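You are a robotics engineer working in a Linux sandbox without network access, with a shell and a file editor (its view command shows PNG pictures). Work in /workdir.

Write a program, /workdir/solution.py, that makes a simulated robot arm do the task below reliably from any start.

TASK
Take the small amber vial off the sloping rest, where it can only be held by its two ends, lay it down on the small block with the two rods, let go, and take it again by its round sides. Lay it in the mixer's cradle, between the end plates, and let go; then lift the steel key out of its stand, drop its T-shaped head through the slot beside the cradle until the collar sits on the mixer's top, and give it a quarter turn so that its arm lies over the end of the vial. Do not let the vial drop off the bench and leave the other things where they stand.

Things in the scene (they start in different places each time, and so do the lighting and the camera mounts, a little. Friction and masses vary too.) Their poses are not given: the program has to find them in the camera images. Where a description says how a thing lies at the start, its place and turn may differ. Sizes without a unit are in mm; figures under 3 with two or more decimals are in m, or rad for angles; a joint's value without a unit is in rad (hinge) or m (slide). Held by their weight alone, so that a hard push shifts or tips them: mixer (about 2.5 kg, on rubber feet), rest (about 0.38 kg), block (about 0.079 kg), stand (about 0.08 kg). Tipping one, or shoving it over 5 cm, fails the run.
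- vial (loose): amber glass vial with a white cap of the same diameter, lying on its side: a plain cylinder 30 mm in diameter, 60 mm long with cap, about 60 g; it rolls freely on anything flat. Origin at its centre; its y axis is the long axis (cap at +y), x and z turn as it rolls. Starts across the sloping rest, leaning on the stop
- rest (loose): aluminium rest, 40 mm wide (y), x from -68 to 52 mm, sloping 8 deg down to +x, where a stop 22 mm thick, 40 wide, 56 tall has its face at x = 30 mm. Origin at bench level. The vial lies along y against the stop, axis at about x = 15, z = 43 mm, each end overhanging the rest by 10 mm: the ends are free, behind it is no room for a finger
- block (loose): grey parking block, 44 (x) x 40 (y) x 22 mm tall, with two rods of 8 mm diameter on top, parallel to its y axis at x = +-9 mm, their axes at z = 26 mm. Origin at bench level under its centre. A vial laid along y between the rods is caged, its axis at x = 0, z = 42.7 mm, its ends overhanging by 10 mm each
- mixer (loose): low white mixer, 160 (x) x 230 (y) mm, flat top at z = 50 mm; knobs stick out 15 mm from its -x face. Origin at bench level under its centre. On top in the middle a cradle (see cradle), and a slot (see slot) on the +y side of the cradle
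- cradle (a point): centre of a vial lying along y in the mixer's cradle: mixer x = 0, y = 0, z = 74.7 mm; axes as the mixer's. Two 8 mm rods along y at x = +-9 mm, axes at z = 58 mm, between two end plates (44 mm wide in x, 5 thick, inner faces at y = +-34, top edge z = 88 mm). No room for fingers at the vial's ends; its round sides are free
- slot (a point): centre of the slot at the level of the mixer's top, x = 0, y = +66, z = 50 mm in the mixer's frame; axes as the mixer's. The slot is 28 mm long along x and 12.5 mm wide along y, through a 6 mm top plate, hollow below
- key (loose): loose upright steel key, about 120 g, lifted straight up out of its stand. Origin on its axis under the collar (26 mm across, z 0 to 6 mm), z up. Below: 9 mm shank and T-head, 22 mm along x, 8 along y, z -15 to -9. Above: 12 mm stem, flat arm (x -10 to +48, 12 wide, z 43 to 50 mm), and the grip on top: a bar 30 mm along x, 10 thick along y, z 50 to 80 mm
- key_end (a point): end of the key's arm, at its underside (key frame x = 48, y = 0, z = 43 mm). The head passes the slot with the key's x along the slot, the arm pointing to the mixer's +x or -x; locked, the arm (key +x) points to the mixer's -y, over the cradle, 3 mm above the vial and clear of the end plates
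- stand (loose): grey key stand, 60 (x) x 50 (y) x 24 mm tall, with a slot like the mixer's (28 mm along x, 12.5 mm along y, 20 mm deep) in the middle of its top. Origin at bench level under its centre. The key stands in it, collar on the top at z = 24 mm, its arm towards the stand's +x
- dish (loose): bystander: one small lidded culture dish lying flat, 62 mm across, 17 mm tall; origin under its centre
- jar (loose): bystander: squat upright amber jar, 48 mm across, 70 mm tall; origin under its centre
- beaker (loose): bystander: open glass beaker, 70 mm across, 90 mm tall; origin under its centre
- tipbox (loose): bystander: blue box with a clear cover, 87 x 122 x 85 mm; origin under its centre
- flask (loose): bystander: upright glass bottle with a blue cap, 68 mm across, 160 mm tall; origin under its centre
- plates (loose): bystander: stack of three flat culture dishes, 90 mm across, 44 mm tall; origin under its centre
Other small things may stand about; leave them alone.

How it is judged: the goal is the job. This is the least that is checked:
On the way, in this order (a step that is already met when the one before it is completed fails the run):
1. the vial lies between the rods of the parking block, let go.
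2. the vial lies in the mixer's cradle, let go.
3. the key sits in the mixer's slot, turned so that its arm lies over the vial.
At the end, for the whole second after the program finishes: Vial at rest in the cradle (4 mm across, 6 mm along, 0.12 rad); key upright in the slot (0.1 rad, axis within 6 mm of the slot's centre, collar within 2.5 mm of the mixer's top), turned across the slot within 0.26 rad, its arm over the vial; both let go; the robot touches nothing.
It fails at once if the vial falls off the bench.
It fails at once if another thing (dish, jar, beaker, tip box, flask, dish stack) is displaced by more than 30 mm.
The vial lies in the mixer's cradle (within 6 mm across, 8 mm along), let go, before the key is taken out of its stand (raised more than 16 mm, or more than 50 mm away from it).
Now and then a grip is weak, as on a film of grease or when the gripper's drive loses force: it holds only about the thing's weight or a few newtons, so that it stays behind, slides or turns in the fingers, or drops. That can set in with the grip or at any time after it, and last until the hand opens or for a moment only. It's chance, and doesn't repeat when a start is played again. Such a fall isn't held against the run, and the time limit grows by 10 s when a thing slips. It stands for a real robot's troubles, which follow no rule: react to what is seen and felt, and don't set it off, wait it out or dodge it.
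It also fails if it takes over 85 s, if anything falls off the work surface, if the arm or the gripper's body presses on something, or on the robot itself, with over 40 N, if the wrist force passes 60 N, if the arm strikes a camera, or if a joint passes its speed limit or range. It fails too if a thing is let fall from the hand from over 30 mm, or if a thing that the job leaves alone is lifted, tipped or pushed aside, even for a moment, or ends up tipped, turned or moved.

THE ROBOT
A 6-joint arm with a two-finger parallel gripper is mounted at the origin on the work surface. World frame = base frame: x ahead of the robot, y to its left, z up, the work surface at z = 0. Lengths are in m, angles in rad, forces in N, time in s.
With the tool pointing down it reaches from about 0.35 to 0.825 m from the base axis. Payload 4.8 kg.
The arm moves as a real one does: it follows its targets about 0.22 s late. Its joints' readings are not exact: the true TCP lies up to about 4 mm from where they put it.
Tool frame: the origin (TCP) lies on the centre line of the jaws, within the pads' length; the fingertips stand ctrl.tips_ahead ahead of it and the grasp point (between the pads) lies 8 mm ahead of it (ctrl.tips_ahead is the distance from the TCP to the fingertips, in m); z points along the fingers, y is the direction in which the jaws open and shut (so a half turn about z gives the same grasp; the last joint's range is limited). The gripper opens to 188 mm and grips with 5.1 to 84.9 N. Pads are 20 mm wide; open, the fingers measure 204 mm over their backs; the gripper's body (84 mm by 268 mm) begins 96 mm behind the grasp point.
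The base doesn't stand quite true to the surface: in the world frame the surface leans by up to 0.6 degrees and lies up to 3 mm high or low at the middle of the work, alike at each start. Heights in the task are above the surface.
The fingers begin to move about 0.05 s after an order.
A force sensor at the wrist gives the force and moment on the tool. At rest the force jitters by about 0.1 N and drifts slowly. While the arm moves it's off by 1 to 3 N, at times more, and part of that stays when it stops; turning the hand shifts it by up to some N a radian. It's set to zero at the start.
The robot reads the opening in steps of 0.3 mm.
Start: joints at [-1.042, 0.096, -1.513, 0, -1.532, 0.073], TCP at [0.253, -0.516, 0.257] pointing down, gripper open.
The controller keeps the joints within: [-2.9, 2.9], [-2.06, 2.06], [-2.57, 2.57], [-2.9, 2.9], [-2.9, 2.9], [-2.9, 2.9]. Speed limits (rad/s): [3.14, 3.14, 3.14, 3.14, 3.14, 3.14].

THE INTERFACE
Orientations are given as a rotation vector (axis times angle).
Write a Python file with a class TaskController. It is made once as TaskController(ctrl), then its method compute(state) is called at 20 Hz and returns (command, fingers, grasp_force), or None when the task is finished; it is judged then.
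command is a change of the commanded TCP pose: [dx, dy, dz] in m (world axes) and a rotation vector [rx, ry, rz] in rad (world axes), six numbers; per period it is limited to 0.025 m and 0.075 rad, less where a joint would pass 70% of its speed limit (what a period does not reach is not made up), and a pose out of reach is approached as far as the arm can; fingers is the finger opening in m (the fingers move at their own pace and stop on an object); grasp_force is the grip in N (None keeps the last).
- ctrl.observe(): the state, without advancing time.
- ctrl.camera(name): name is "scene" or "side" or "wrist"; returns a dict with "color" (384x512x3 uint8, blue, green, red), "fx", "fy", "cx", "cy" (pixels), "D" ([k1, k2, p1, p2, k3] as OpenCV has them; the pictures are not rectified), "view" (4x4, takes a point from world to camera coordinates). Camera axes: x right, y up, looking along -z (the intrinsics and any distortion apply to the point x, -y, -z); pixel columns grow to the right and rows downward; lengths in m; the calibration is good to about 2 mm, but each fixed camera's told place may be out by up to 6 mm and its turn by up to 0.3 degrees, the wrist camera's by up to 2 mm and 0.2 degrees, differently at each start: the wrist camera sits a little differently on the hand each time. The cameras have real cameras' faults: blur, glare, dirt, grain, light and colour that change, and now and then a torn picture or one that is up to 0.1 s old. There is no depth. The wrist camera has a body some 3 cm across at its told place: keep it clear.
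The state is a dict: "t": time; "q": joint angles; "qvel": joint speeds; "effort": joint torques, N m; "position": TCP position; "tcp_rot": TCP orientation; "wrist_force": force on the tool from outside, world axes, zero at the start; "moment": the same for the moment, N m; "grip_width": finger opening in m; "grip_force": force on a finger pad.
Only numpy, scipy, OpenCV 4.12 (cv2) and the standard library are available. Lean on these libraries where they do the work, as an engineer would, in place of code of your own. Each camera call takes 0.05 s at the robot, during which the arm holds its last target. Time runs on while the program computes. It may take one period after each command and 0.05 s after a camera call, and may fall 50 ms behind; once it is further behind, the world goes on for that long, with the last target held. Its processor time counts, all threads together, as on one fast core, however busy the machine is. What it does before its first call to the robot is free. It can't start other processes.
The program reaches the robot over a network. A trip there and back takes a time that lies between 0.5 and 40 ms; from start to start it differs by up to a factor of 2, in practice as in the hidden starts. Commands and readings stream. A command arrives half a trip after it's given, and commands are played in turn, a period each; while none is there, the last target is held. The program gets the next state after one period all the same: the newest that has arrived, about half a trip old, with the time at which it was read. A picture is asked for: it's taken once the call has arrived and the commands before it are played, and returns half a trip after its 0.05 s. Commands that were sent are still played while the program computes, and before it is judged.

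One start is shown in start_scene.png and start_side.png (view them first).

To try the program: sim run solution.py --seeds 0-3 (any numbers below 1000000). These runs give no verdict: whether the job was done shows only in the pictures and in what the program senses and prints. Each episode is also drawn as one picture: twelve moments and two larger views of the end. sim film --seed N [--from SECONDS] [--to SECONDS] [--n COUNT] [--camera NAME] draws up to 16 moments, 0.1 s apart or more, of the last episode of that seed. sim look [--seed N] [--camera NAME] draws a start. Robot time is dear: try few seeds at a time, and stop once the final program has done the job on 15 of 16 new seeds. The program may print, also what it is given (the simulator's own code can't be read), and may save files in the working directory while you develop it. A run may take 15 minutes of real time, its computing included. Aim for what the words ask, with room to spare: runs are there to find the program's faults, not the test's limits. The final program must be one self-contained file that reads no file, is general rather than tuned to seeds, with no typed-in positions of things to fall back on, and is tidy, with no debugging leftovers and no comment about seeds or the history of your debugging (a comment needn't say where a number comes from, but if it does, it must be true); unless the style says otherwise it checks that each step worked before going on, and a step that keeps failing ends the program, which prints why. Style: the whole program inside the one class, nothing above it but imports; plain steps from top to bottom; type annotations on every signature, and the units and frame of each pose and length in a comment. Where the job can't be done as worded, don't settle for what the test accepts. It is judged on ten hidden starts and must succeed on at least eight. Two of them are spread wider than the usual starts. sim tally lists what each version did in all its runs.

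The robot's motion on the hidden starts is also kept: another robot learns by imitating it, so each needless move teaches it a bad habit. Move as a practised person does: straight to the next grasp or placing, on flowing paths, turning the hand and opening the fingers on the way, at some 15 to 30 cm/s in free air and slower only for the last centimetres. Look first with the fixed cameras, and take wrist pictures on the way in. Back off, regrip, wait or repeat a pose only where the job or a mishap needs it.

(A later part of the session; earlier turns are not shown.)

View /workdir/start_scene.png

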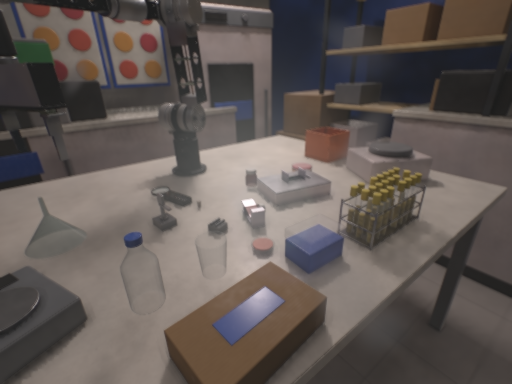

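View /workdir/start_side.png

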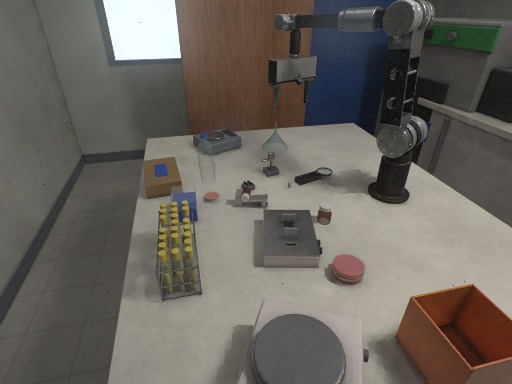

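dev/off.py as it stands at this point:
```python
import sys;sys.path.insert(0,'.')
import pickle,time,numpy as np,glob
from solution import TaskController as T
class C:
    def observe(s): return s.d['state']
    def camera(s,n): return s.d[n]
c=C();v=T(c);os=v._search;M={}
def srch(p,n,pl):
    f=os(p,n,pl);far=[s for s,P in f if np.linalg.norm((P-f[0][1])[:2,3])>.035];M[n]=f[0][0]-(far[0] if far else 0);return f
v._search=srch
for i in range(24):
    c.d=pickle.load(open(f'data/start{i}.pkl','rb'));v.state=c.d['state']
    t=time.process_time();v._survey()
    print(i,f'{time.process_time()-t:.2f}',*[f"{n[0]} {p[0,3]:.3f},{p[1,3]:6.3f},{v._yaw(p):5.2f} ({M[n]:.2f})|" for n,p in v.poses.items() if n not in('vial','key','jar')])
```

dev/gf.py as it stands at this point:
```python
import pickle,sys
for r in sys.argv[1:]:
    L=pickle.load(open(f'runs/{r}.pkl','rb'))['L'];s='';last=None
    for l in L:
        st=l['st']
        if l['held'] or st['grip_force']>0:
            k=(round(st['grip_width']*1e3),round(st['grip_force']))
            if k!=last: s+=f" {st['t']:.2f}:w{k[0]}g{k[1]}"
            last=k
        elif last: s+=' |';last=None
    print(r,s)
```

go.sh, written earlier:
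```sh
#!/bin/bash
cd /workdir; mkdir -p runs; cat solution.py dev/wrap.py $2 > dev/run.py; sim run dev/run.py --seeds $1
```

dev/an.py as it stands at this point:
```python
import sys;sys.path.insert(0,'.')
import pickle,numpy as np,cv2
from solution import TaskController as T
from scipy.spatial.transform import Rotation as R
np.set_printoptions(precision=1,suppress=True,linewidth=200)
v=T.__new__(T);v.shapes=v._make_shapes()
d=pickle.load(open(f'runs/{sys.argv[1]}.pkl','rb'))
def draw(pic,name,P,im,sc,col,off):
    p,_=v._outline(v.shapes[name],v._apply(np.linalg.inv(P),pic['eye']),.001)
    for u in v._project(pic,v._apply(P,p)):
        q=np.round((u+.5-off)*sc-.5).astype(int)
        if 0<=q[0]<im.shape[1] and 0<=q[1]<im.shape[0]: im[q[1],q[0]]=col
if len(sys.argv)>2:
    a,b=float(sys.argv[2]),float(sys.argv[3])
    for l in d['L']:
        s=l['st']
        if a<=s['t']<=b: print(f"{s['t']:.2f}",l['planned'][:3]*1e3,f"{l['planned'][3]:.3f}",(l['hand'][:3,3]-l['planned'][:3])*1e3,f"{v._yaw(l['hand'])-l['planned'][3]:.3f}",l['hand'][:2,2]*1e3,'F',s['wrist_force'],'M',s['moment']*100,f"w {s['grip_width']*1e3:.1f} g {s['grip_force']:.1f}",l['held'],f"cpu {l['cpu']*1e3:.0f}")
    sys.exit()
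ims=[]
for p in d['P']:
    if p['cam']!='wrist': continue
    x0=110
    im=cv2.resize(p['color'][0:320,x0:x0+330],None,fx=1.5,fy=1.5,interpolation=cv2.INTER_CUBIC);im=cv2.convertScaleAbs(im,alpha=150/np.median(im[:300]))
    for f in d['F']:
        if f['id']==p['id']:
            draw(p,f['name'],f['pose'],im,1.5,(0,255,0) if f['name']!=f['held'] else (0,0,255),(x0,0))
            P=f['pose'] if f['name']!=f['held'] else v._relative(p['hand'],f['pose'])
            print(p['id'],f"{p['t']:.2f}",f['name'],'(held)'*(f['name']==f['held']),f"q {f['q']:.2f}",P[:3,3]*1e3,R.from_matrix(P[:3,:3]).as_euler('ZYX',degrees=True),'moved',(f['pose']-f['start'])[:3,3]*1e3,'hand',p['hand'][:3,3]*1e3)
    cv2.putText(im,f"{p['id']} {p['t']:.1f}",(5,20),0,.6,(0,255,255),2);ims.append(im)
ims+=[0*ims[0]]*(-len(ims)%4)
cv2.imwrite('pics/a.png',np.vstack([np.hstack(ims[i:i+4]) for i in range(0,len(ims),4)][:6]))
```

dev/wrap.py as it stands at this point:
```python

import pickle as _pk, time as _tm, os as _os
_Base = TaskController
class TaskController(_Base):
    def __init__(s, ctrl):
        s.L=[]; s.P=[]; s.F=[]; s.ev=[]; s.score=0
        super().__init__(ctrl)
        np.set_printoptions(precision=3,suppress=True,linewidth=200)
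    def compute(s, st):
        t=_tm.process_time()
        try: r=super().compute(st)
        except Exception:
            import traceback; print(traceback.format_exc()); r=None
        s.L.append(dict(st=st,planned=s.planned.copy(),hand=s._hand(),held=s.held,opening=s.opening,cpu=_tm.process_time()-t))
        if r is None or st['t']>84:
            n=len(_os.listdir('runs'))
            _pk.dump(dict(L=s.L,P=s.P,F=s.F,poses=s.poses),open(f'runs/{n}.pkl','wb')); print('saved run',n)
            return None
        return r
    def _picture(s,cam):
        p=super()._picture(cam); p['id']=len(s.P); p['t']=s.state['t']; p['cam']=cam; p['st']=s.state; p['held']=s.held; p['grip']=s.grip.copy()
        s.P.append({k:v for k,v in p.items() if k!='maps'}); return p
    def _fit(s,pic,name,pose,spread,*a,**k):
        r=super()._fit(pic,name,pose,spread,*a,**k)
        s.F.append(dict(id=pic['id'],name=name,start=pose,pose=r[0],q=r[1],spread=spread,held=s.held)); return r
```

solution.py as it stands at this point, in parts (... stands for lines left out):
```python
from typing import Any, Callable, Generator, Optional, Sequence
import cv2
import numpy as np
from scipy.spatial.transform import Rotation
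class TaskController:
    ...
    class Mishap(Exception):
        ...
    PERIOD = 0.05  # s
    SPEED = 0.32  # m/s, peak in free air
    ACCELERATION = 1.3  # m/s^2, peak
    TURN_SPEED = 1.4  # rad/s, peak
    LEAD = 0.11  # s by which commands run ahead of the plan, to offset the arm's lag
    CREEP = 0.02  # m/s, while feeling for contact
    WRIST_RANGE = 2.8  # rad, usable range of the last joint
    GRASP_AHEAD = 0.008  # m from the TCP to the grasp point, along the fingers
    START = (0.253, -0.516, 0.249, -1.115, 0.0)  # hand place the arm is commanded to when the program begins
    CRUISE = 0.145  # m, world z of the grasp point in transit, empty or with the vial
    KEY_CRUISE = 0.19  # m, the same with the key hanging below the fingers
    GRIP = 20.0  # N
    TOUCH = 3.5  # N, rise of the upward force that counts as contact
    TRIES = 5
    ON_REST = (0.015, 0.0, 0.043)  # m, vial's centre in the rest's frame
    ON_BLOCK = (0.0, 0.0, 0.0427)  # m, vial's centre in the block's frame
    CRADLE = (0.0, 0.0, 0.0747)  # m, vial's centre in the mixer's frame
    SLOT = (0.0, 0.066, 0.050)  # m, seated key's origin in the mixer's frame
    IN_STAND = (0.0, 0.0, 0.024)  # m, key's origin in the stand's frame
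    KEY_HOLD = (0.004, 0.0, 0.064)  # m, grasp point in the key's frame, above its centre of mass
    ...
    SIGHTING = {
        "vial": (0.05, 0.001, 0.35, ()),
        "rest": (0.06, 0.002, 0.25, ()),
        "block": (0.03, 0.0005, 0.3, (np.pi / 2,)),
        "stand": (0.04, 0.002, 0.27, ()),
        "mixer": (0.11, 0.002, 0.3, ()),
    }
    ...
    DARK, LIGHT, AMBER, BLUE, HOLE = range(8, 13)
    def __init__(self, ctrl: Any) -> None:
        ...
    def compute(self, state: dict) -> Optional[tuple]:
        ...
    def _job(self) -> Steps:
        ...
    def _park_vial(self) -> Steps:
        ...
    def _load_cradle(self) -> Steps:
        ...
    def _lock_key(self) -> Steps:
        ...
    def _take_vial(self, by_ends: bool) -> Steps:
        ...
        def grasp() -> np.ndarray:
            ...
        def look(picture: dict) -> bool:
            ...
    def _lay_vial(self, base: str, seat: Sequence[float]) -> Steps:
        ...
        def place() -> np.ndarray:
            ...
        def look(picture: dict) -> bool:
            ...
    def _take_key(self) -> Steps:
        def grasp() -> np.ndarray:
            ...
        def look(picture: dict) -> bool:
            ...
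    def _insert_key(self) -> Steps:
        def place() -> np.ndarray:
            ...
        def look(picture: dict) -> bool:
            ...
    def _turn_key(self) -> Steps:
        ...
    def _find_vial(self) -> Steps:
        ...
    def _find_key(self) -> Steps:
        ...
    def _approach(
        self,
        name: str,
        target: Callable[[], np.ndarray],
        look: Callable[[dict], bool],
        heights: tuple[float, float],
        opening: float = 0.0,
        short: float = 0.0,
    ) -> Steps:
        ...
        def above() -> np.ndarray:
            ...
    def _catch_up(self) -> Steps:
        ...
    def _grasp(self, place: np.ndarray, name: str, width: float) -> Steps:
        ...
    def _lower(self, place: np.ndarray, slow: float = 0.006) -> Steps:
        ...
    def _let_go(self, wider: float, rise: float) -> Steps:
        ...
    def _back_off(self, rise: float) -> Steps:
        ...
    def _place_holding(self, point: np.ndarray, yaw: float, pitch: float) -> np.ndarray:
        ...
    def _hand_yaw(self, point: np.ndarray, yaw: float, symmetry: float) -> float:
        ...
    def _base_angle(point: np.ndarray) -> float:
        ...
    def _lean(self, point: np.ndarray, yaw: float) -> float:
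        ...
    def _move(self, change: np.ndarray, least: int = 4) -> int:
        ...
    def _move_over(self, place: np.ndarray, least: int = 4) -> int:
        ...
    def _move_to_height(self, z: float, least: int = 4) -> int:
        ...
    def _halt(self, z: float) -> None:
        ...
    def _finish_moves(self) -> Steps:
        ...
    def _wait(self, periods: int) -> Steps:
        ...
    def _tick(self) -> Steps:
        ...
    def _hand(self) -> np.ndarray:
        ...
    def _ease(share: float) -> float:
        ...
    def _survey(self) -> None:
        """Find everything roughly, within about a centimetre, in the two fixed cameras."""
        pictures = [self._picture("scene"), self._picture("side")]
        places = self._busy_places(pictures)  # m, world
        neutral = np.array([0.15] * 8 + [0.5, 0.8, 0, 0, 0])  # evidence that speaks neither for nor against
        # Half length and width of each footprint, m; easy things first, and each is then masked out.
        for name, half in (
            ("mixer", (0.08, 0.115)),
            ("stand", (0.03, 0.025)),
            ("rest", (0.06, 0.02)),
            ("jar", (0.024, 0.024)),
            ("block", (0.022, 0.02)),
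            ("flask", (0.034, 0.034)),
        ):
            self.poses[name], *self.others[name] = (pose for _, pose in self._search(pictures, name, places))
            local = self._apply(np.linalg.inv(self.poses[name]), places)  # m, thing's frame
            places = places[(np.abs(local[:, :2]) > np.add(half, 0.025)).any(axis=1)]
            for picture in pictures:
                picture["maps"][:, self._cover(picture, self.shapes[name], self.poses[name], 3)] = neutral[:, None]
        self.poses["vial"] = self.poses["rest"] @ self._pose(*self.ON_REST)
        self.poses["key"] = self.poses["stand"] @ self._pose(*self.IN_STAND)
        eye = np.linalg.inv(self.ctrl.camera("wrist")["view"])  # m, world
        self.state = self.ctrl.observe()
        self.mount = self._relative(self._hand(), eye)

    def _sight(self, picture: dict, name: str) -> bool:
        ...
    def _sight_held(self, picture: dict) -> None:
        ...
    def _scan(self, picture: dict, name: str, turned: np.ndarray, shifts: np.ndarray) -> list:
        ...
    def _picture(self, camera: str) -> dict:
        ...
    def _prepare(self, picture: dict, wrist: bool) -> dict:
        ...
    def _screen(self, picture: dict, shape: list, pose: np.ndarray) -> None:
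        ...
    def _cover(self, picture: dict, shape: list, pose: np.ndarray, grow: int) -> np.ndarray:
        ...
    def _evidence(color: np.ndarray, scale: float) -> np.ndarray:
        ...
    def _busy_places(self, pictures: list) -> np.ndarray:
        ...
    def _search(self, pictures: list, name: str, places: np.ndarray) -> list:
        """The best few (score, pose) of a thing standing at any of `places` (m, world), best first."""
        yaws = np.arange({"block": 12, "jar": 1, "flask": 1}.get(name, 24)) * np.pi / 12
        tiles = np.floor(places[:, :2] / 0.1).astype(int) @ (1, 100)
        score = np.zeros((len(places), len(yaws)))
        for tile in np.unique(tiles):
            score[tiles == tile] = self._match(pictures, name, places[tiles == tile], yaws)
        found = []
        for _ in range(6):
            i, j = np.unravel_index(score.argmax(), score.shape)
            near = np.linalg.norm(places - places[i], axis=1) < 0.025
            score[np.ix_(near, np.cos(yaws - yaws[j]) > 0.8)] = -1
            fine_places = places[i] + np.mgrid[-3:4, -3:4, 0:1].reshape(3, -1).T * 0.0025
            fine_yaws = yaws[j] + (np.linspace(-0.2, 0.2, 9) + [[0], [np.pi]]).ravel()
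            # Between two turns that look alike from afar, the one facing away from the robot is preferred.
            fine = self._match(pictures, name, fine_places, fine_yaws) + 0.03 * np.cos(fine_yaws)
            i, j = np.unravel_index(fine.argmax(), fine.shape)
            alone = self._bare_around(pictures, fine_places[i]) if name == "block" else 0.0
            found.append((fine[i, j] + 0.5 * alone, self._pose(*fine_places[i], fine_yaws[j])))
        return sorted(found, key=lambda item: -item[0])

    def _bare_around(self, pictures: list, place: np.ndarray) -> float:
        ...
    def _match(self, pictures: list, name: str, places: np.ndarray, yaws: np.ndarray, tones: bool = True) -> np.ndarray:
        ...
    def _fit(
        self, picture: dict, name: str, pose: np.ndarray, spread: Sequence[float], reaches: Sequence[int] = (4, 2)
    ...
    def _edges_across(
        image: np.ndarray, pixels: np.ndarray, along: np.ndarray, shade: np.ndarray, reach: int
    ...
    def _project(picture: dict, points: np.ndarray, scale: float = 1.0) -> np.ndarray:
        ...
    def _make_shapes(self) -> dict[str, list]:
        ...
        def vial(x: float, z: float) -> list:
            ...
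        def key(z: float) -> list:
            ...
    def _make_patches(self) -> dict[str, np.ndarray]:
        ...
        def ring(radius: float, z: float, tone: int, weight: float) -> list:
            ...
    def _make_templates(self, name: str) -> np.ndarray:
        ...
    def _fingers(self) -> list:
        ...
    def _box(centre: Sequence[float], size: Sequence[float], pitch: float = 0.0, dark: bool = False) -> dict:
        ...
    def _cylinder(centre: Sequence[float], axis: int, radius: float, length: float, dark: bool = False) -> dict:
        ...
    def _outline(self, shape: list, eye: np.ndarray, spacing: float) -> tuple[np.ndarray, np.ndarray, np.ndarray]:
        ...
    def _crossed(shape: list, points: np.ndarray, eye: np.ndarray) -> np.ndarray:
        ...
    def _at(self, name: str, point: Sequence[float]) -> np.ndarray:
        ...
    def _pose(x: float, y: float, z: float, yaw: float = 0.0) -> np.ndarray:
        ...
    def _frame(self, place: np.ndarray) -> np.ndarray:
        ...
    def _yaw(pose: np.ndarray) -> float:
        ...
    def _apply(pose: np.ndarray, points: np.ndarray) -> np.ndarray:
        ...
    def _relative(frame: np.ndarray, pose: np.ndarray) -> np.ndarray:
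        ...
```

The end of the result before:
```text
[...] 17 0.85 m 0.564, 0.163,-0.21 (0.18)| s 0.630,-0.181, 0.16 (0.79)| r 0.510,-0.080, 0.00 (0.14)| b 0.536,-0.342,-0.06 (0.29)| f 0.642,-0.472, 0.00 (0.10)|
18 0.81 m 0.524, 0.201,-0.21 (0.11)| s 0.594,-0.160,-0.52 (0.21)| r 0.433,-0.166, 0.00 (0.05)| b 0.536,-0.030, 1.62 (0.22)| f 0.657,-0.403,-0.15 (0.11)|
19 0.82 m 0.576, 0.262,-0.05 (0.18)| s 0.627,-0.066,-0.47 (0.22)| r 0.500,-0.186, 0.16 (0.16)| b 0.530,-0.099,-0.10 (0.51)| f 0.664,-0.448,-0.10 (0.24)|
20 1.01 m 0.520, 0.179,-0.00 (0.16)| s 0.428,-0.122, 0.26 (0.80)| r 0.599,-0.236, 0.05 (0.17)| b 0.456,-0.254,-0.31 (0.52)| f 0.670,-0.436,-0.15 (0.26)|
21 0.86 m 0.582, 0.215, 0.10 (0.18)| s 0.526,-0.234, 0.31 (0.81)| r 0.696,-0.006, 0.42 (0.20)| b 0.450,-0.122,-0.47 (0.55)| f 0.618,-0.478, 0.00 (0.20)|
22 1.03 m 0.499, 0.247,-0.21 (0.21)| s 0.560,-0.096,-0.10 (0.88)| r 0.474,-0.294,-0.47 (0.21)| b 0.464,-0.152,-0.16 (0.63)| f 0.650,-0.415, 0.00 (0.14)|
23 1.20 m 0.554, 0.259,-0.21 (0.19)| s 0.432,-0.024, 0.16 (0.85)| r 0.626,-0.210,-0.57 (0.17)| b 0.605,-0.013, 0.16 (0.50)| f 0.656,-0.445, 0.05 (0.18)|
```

```bash
cd /workdir; sed -i 's/np.add(half, 0.025)/np.add(half, 0.035)/; s/fine\[i, j\] + 0.5 \* alone/fine[i, j] + 0.3 * alone/' solution.py; export OMP_NUM_THREADS=1 OPENBLAS_NUM_THREADS=1; python3 dev/off.py | cut -d'|' -f3,4 | paste - - ; sed -i "s/p,_=v._outline/p,*_=v._outline/" dev/an.py; sed -i "s/if k!='maps'/if k not in ('maps','slopes','clear','root')/" dev/wrap.py
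python3 - <<'E'
s=open('/workdir/dev/wrap.py').read()
s+='''    def _sight(s,pic,name):
        r=super()._sight(pic,name); s.F.append(dict(id=pic['id'],name=name,pose=s.poses[name],start=s.poses[name],q=s.quality,held=s.held,final=True,ok=r)); return r
    def _sight_held(s,pic):
        n=len(s.F); g=pic['hand']@s.grip; super()._sight_held(pic); P=pic['hand']@s.grip
        q=[f['q'] for f in s.F[n:] if np.allclose(f['pose'],P,atol=1e-7)]
        s.F.append(dict(id=pic['id'],name=s.held,pose=P,start=g,q=q[0] if q else -1,held=s.held,final=True,ok=[round(f['q'],2) for f in s.F[n:]]))
'''
open('/workdir/dev/wrap.py','w').write(s)
s=open('/workdir/dev/an.py').read()
s=s.replace("if f['id']==p['id']:","if f['id']==p['id'] and (f.get('final') or (f['name']=='key' and not f['held'])):").replace(",'moved',(f['pose']-f['start'])[:3,3]*1e3,",",f.get('ok'),")
open('/workdir/dev/an.py','w').write(s)
E
dev/go.sh 0-2; dev/go.sh 4-5;python3 dev/gf.py 10 11 12 13 14
```

```text
 r 0.543,-0.109, 0.42 (0.13)| b 0.407,-0.168,-0.42 (0.40)	 r 0.500,-0.006,-0.26 (0.07)| b 0.566,-0.318, 0.00 (0.44)
 r 0.676,-0.119,-0.21 (0.17)| b 0.584,-0.270,-0.26 (0.33)	 r 0.491,-0.336,-0.26 (0.18)| b 0.564,-0.211,-0.05 (0.39)
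 r 0.435,-0.021,-0.69 (0.08)| b 0.610,-0.260,-0.16 (0.22)	 r 0.584, 0.010,-0.36 (0.11)| b 0.548,-0.065,-0.42 (1.38)
 r 0.517,-0.359, 0.05 (0.22)| b 0.668,-0.084,-0.26 (0.12)	 r 0.620,-0.246,-0.26 (0.22)| b 0.549,-0.118, 0.47 (0.28)
 r 0.552,-0.376,-0.84 (0.17)| b 0.500,-0.066, 0.11 (0.18)	 r 0.542,-0.118, 0.47 (0.07)| b 0.507,-0.236,-0.59 (0.08)
 r 0.562,-0.029, 0.84 (0.11)| b 0.578,-0.162,-0.10 (0.34)	 r 0.605,-0.123, 0.05 (0.05)| b 0.538,-0.325,-0.20 (0.35)
 r 0.553,-0.140,-0.64 (0.19)| b 0.476,-0.216,-0.10 (0.41)	 r 0.642,-0.138, 0.10 (0.08)| b 0.428,-0.030, 0.31 (0.37)
 r 0.413,-0.111,-0.62 (0.21)| b 0.630,-0.219, 0.46 (1.43)	 r 0.566,-0.218, 0.26 (0.14)| b 0.604,-0.314,-0.41 (0.29)
 r 0.528,-0.084, 0.62 (0.15)| b 0.560,-0.204, 0.00 (0.20)	 r 0.510,-0.080, 0.00 (0.14)| b 0.536,-0.342,-0.06 (0.28)
 r 0.433,-0.166, 0.00 (0.05)| b 0.536,-0.030, 1.62 (0.30)	 r 0.500,-0.186, 0.16 (0.16)| b 0.530,-0.099,-0.10 (0.35)
 r 0.599,-0.236, 0.05 (0.17)| b 0.456,-0.254,-0.31 (0.37)	 r 0.696,-0.006, 0.42 (0.20)| b 0.450,-0.122,-0.47 (0.39)
 r 0.474,-0.294,-0.47 (0.21)| b 0.464,-0.152,-0.16 (0.44)	 r 0.626,-0.210,-0.57 (0.17)| b 0.605,-0.013, 0.16 (0.33)
seed 0: ran (28.71 s, 0.68 s of it while the program computed)
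  peaks (forces smoothed over 0.04 s; joint_speed as a share of its limit): {'wrist_N': 3.93, 'joint_speed': 0.44}
  printed:
    camera error [-1.918  1.149] grip [ -3.474   0.591 -64.34 ]
    key [-1.442 64.715 44.8  ] -1.5512188104452973 [-0.001  0.013] 0.41498766503379997 vial [-0.17  -2.795 74.824] -0.013474382382602757
    Done: the vial lies in the cradle under the locked key.
    saved run 11
seed 1: ran (30.27 s, 0.8 s of it while the program computed)
  peaks (forces smoothed over 0.04 s; joint_speed as a share of its limit): {'wrist_N': 4.05, 'joint_speed': 0.52}
  printed:
    camera error [-2.148  2.642] grip [ -3.497   2.641 -64.716]
    key [-1.735 69.047 45.042] -1.59171454988952 [0.006 0.01 ] 0.36765163072178836 vial [-0.034  3.365 73.058] -0.0028846642810034856
    Done: the vial lies in the cradle under the locked key.
    saved run 12
seed 2: ran (29.6 s, 0.88 s of it while the program computed)
  peaks (forces smoothed over 0.04 s; joint_speed as a share of its limit): {'wrist_N': 8.04, 'joint_speed': 0.53}
  printed:
    camera error [-2.138  0.229] grip [ -4.686   0.529 -64.449]
    key [ 2.793 63.189 46.934] -1.5914394162828684 [ 0.002 -0.   ] 0.35389291301994447 vial [-0.09  -1.248 74.884] -0.0011675586083821536
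    Done: the vial lies in the cradle under the locked key.
    saved run 10
seed 0 drawn, picture: /workdir/pics/film_38_0.png
seed 1 drawn, picture: /workdir/pics/film_38_1.png
seed 2 drawn, picture: /workdir/pics/film_38_2.png
3 run
seed 4: ran (34.4 s, 0.85 s of it while the program computed)
  peaks (forces smoothed over 0.04 s; joint_speed as a share of its limit): {'wrist_N': 11.83, 'joint_speed': 0.6}
  printed:
    17.1 s, trying to lay the vial in the cradle: the vial does not lie between the rods
    camera error [-1.757  2.054] grip [ 15.079   0.646 -75.27 ]
    key [-3.712 63.684 51.091] -1.528689369693122 [0.01  0.009] 0.35730422809367607 vial [-0.423 -0.375 73.267] -0.006697946226188784
    Done: the vial lies in the cradle under the locked key.
    saved run 14
seed 5: ran (29.86 s, 0.33 s of it while the program computed)
  peaks (forces smoothed over 0.04 s; joint_speed as a share of its limit): {'wrist_N': 4.61, 'joint_speed': 0.62}
  printed:
    camera error [0.401 0.528] grip [ -3.643   0.654 -64.446]
    key [ 0.996 65.113 46.365] -1.5889991003417572 [ 0.009 -0.001] 0.37054957470313693 vial [ 0.003 -1.305 74.319] -0.00734925271635834
    Done: the vial lies in the cradle under the locked key.
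    saved run 13
seed 4 drawn, picture: /workdir/pics/film_40_4.png
seed 5 drawn, picture: /workdir/pics/film_40_5.png
2 run
10  5.13:w60g20 | 11.63:w29g20 | 20.60:w10g20 |
11  4.58:w60g20 | 11.24:w29g20 | 18.76:w10g20 |
12  4.96:w60g20 | 12.32:w29g20 13.38:w30g13 13.43:w30g9 | 20.66:w12g0 20.71:w10g20 |
13  4.79:w60g12 4.84:w60g20 | 11.68:w30g6 11.72:w29g20 | 19.85:w10g20 |
14  4.82:w60g20 | 12.22:w29g20 | 18.88:w29g20 | 24.49:w12g1 24.54:w10g20 | 32.74:w30g0 |
```

```bash
cd /workdir; for r in 11 12 13; do python3 dev/an.py $r; echo; done;  cp pics/a.png pics/b.png; python3 dev/an.py 14
```

View /workdir/pics/a.png

```text
2 3.16 rest  q 0.47 [ 542.7 -116.    -1. ] [23.8  0.   0. ] True hand [ 542.4 -119.5  199.9]
2 3.16 vial  q 0.67 [ 556.  -110.2   41.7] [24.4  0.   0. ] True hand [ 542.4 -119.5  199.9]
3 3.72 rest  q 0.41 [ 542.7 -117.    -2.6] [24.2  0.   0. ] True hand [ 558.9 -109.   147.8]
3 3.72 vial  q 0.57 [ 555.8 -111.1   40.3] [25.7  0.   0. ] True hand [ 558.9 -109.   147.8]
4 6.08 vial (held) q 0.50 [-1.8 -0.1 -8.6] [-0.  0.  0.] [0.35, 0.4, 0.5, 0.48] hand [ 438.9 -148.7  150.4]
4 6.08 block  q 0.16 [ 406.5 -168.     0. ] [-24.3   0.    0. ] False hand [ 438.9 -148.7  150.4]
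5 6.55 vial (held) q 0.52 [-1.4  0.  -5.7] [-0.  0.  0.] [0.42, 0.52, 0.39, 0.43] hand [ 388.1 -163.5  142.4]
5 6.55 block  q 0.65 [ 403.4 -166.2   -0.1] [-28.5   0.    0. ] True hand [ 388.1 -163.5  142.4]
6 7.91 vial  q 0.64 [ 401.5 -169.4   40.3] [-29.   0.   0.] True hand [ 405.1 -167.4   46. ]
7 10.38 vial  q 0.63 [ 401.4 -173.2   40.3] [-28.6   0.    0. ] True hand [ 404.7 -169.    93.7]
8 13.24 vial (held) q 0.52 [2.3 1.4 3.8] [-90.    0.    2.6] [0.4, 0.52, 0.35, 0.38] hand [487.6  63.  147.8]
8 13.24 mixer  q 0.59 [499.2  96.3  -1.1] [-13.5   0.2   0.1] True hand [487.6  63.  147.8]
9 13.80 vial (held) q 0.63 [2.4 1.2 3.8] [-90.    0.    2.6] [0.63, 0.63, 0.59, 0.35] hand [502.7  97.2 139.2]
9 13.80 mixer  q 0.43 [499.2  94.8  -1.3] [-13.8   0.   -0.1] True hand [502.7  97.2 139.2]
10 14.82 vial  q 0.47 [499.3  93.3  75.8] [-13.9   0.    0. ] True hand [500.7  92.   72.3]
11 17.28 stand  q 0.44 [ 434.9 -367.    -2.3] [-18.7   0.    0. ] True hand [ 442.9 -347.1  147.8]
12 17.84 stand  q 0.50 [ 434.5 -366.6   -4. ] [-18.1   0.    0. ] True hand [ 439.7 -370.2  140.6]
13 22.11 key (held) q 0.29 [ -3.9   1.  -64.3] [ 0.  0. -0.] [0.29, 0.27, 0.28, 0.3] hand [512.3 133.5 191.5]
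13 22.11 mixer  q 0.54 [499.2  98.3  -0.1] [-13.8  -0.   -0.1] True hand [512.3 133.5 191.5]
14 22.68 key (held) q 0.27 [ -3.5   0.6 -64.3] [ 0.  0. -0.] [0.27, 0.31, 0.32, 0.23] hand [520.1 161.3 174.1]
14 22.68 mixer  q 0.50 [499.3  97.9  -0.9] [-13.8  -0.1  -0.1] True hand [520.1 161.3 174.1]
15 26.63 key  q 0.41 [516.6 162.7  44.8] [-102.2   -0.8    0. ] None hand [516.2 159.4 110.8]
15 26.63 mixer  q 0.36 [503.   99.3   0.1] [-13.3   0.   -0.1] True hand [516.2 159.4 110.8]
15 26.63 vial  q 0.57 [502.3  96.7  75. ] [-14.1   0.    0. ] True hand [516.2 159.4 110.8]

2 3.52 rest  q 0.53 [492.4  -7.7  -3. ] [-11.7   0.    0. ] True hand [503.  -27.2 199.8]
2 3.52 vial  q 0.62 [506.9 -10.9  39.7] [-10.2   0.    0. ] True hand [503.  -27.2 199.8]
3 4.09 rest  q 0.55 [491.8  -8.5  -5.5] [-10.1   0.    0. ] True hand [509.8 -10.2 155.3]
3 4.09 vial  q 0.74 [506.6 -11.1  37.8] [-10.   0.   0.] True hand [509.8 -10.2 155.3]
4 7.01 vial (held) q 0.66 [-0.8  2.2 -0.5] [-0.1  0.   0. ] [0.66, 0.67, 0.53, 0.39] hand [ 543.  -285.7  148.5]
4 7.01 block  q 0.52 [ 560.6 -316.8   -0.2] [1.7 0.  0. ] True hand [ 543.  -285.7  148.5]
5 7.58 vial (held) q 0.72 [-0.8  2.3 -0.5] [-0.1  0.   0. ] [0.72, 0.73, 0.58, 0.45] hand [ 544.6 -322.3  139.1]
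5 7.58 block  q 0.66 [ 560.1 -316.2   -0.4] [2.1 0.  0. ] True hand [ 544.6 -322.3  139.1]
6 8.99 vial  q 0.68 [ 559.8 -316.1   40.7] [2.3 0.  0. ] True hand [ 561.3 -318.7   40.4]
7 11.46 vial  q 0.63 [ 564.8 -315.5   40.8] [2.5 0.  0. ] True hand [ 561.1 -318.7   87.9]
8 15.28 vial (held) q 0.65 [-0.3  2.3  0.2] [90.  -0.  -1.2] [0.55, 0.65, 0.51, 0.43] hand [555.9 171.3 146.7]
8 15.28 mixer  q 0.35 [560.6 191.8  -0.7] [13. -0. -0.] True hand [555.9 171.3 146.7]
9 15.84 vial (held) q 0.65 [-0.3  2.4  0.3] [90.  -0.  -1.2] [0.65, 0.66, 0.43, 0.43] hand [560.4 191.1 139.1]
9 15.84 mixer  q 0.44 [560.9 190.9   0.5] [12.9 -0.  -0.2] True hand [560.4 191.1 139.1]
10 17.16 vial  q 0.44 [560.3 191.2  72.4] [12.6  0.   0. ] True hand [558.6 190.2  72.5]
11 19.23 stand  q 0.39 [ 619.3 -189.1   -2.4] [-2.8  0.   0. ] True hand [ 626.2 -148.5  147.5]
12 19.79 stand  q 0.48 [ 618.8 -188.7   -4. ] [-2.5  0.   0. ] True hand [ 623.5 -188.7  138.2]
13 23.66 key (held) q 0.34 [ -3.9   2.6 -64.7] [0.  0.1 0. ] [0.34, 0.32, 0.35, 0.32] hand [552.  233.3 192.2]
13 23.66 mixer  q 0.51 [555.9 190.2   0.1] [13.   0.1 -0.3] True hand [552.  233.3 192.2]
14 24.23 key (held) q 0.29 [ -3.5   2.6 -64.7] [0.  0.1 0. ] [0.29, 0.34, 0.31, 0.33] hand [543.9 252.9 172.4]
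14 24.23 mixer  q 0.54 [556.1 190.1  -0.5] [12.9  0.1 -0.4] True hand [543.9 252.9 172.4]
15 28.19 key  q 0.37 [545.2 253.6  45.2] [-78.3  -0.7  -0.3] None hand [544.7 251.5 110.8]
15 28.19 mixer  q 0.34 [562.3 186.6   0.4] [12.9 -0.  -0.1] True hand [544.7 251.5 110.8]
15 28.19 vial  q 0.71 [561.4 190.   73.4] [12.7  0.   0. ] True hand [544.7 251.5 110.8]

2 3.36 rest  q 0.58 [582.7   7.1  -2.5] [-19.3   0.    0. ] True hand [587.3 -10.2 200.7]
2 3.36 vial  q 0.66 [596.6   2.3  40.1] [-20.2   0.    0. ] True hand [587.3 -10.2 200.7]
3 3.92 rest  q 0.60 [582.9   7.5  -2.6] [-19.8   0.    0. ] True hand [598.7   3.1 147.8]
3 3.92 vial  q 0.74 [596.6   2.6  39.9] [-19.8   0.    0. ] True hand [598.7   3.1 147.8]
4 5.89 vial (held) q 0.67 [-0.   0.3 -0.4] [-0.1  0.  -0. ] [0.67, 0.74, 0.71, 0.6] hand [577.5 -20.1 149.2]
4 5.89 block  q 0.19 [548. -65.   0.] [-24.3   0.    0. ] False hand [577.5 -20.1 149.2]
5 6.36 vial (held) q 0.78 [-0.4  0.3 -0.4] [-0.1  0.  -0. ] [0.78, 0.73, 0.55, 0.78] hand [530.8 -61.3 142.7]
5 6.36 block  q 0.49 [545.8 -66.3  -0.2] [-16.2   0.    0. ] True hand [530.8 -61.3 142.7]
6 6.92 vial (held) q 0.76 [-0.4  0.3 -0.4] [-0.1  0.  -0. ] [0.76, 0.71, 0.77, 0.53] hand [529.4 -61.3 131.1]
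6 6.92 block  q 0.57 [545.7 -66.1  -0.4] [-15.4   0.    0. ] True hand [529.4 -61.3 131.1]
7 8.34 vial  q 0.69 [544.7 -66.1  40. ] [-15.1   0.    0. ] True hand [545.8 -67.   40.6]
8 10.81 vial  q 0.64 [545.3 -66.8  40.3] [-15.1   0.    0. ] True hand [546.9 -67.1  87.7]
9 13.93 vial (held) q 0.65 [-0.4  0.7 -0.5] [90. -0. -0.] [0.65, 0.69, 0.37, 0.43] hand [495.3 251.2 148.2]
9 13.93 mixer  q 0.22 [492.5 282.    0. ] [-5.7  0.   0. ] False hand [495.3 251.2 148.2]
10 14.39 vial (held) q 0.64 [-0.2  0.8 -0.4] [90. -0. -0.] [0.64, 0.66, 0.47, 0.59] hand [492.1 282.8 141.8]
10 14.39 mixer  q 0.51 [492.9 278.5  -0.7] [-6.1  0.  -0.1] True hand [492.1 282.8 141.8]
11 15.70 vial  q 0.57 [492.7 278.1  72.2] [-6.2  0.   0. ] True hand [492.1 278.   72.2]
12 18.37 stand  q 0.54 [ 400.  -191.3   -3.2] [19.6  0.   0. ] True hand [ 413.4 -171.   147.4]
13 18.93 stand  q 0.49 [ 399.5 -191.4   -4.1] [20.  0.  0.] True hand [ 403.2 -192.2  139.9]
14 23.25 key (held) q 0.31 [ -3.7   0.6 -64.5] [0. 0. 0.] [0.31, 0.32, 0.31, 0.34] hand [500.1 322.  193.3]
14 23.25 mixer  q 0.51 [492.7 279.2  -1.2] [-6.  -0.  -0.2] True hand [500.1 322.  193.3]
15 23.82 key (held) q 0.33 [ -3.6   0.7 -64.4] [0. 0. 0.] [0.33, 0.34, 0.31, 0.37] hand [503.8 346.  174.5]
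15 23.82 mixer  q 0.46 [492.9 279.2  -1.4] [-6.1 -0.1 -0.3] True hand [503.8 346.  174.5]
16 27.77 key  q 0.37 [501.3 343.3  44.9] [-97.3  -0.1  -0.4] None hand [498.  336.8 109.1]
16 27.77 mixer  q 0.51 [493.2 278.6  -1.3] [-6.2 -0.1 -0.1] True hand [498.  336.8 109.1]
16 27.77 vial  q 0.60 [493.  277.5  73. ] [-6.7  0.   0. ] True hand [498.  336.8 109.1]

2 3.38 rest  q 0.43 [432.7 -23.3  -4.2] [-33.5   0.    0. ] True hand [435.7 -50.6 197.4]
2 3.38 vial  q 0.54 [444.6 -32.1  38.1] [-32.5   0.    0. ] True hand [435.7 -50.6 197.4]
3 3.95 rest  q 0.54 [432.4 -23.4  -6.3] [-33.2   0.    0. ] True hand [448.1 -30.8 163.6]
3 3.95 vial  q 0.68 [444.3 -31.7  36.4] [-32.   0.   0.] True hand [448.1 -30.8 163.6]
4 6.57 vial (held) q 0.70 [-1.4  0.8 -0.7] [-0.1  0.1 -0. ] [0.7, 0.78, 0.63, 0.54] hand [ 540.  -211.9  146.8]
4 6.57 block  q 0.34 [ 612.6 -260.8   -0.1] [0.5 0.  0. ] True hand [ 540.  -211.9  146.8]
5 7.28 vial (held) q 0.77 [-0.9  0.7 -0.7] [-0.1  0.1 -0. ] [0.77, 0.76, 0.58, 0.44] hand [ 544.9 -266.9  132.8]
5 7.28 block  q 0.51 [ 606.7 -259.5   -0.3] [-1.2  0.   0. ] True hand [ 544.9 -266.9  132.8]
6 8.84 vial  q 0.70 [ 608.4 -259.7   39.4] [-0.5  0.   0. ] True hand [ 607.5 -260.6   41.2]
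7 11.35 vial  q 0.67 [ 608.6 -260.3   39.4] [-0.7  0.   0. ] True hand [ 609.9 -257.7   88.5]
8 14.97 vial (held) q 0.59 [-1.   0.7 -0.3] [90.  0. -0.] [0.59, 0.58, 0.53, 0.5] hand [543.8 164.1 147.5]
8 14.97 mixer  q 0.37 [542.5 184.3  -3.1] [-11.9  -0.1   0.1] True hand [543.8 164.1 147.5]
9 15.53 vial (held) q 0.50 [-1.   0.6 -0.3] [90.  0. -0.] [0.5, 0.54, 0.4, 0.41] hand [542.4 186.  138.2]
9 15.53 mixer  q 0.45 [542.4 182.6  -3. ] [-11.8   0.   -0.2] True hand [542.4 186.  138.2]
10 16.85 vial  q 0.34 [542.1 182.4  70. ] [-11.8   0.1  -0. ] False hand [540.9 181.4  69.9]
11 17.97 vial  q 0.53 [542.1 181.7  69.5] [-12.6   0.    0. ] True hand [541.7 181.7 164.9]
12 19.82 vial (held) q 0.55 [0.4 0.8 0.3] [90.   0.1  1.9] [0.43, 0.52, 0.55, 0.41] hand [543.8 181.7 119.5]
12 19.82 mixer  q 0.40 [542.8 182.8  -2.5] [-11.9  -0.   -0.1] True hand [543.8 181.7 119.5]
13 21.09 vial  q 0.40 [542.6 183.1  70.8] [-12.4   0.    0. ] True hand [542.9 184.   70.3]
14 23.01 stand  q 0.32 [ 592.3 -147.2    1.3] [-7.3  0.   0. ] True hand [ 589.9 -116.1  147.9]
15 23.62 stand  q 0.43 [ 592.  -147.2    1.7] [-6.7  0.   0. ] True hand [ 598.1 -149.6  143.4]
16 27.14 key (held) q 0.24 [ -8.    1.6 -64.3] [ 0.  0. -0.] [0.24, 0.19, 0.19, 0.22] hand [561.9 220.  193.5]
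16 27.14 mixer  q 0.48 [540.6 183.2  -2.5] [-11.8   0.1  -0. ] True hand [561.9 220.  193.5]
17 27.70 key (held) q 0.32 [ 13.8   1.6 -75.8] [  0.  -21.8  -0. ] [0.22, 0.31, 0.23, 0.32] hand [562.3 247.1 174.3]
17 27.70 mixer  q 0.53 [541.  183.2  -2.1] [-11.5  -0.   -0.2] True hand [562.3 247.1 174.3]
18 28.52 key (held) q 0.31 [ 15.1   0.6 -75.3] [  0.  -21.8  -0. ] [0.31, 0.33, 0.31, 0.31] hand [584.9 235.7 156.6]
18 28.52 mixer  q 0.44 [539.8 183.8  -1.3] [-11.4   0.   -0.1] True hand [584.9 235.7 156.6]
19 32.33 key  q 0.36 [552.5 247.1  48.5] [-99.4  -0.6  -0.5] None hand [551.3 231.9 123. ]
19 32.33 mixer  q 0.49 [543.1 183.9  -2.4] [-11.9  -0.1  -0.1] True hand [551.3 231.9 123. ]
19 32.33 vial  q 0.47 [542.6 183.8  70.8] [-12.2   0.    0. ] True hand [551.3 231.9 123. ]
```

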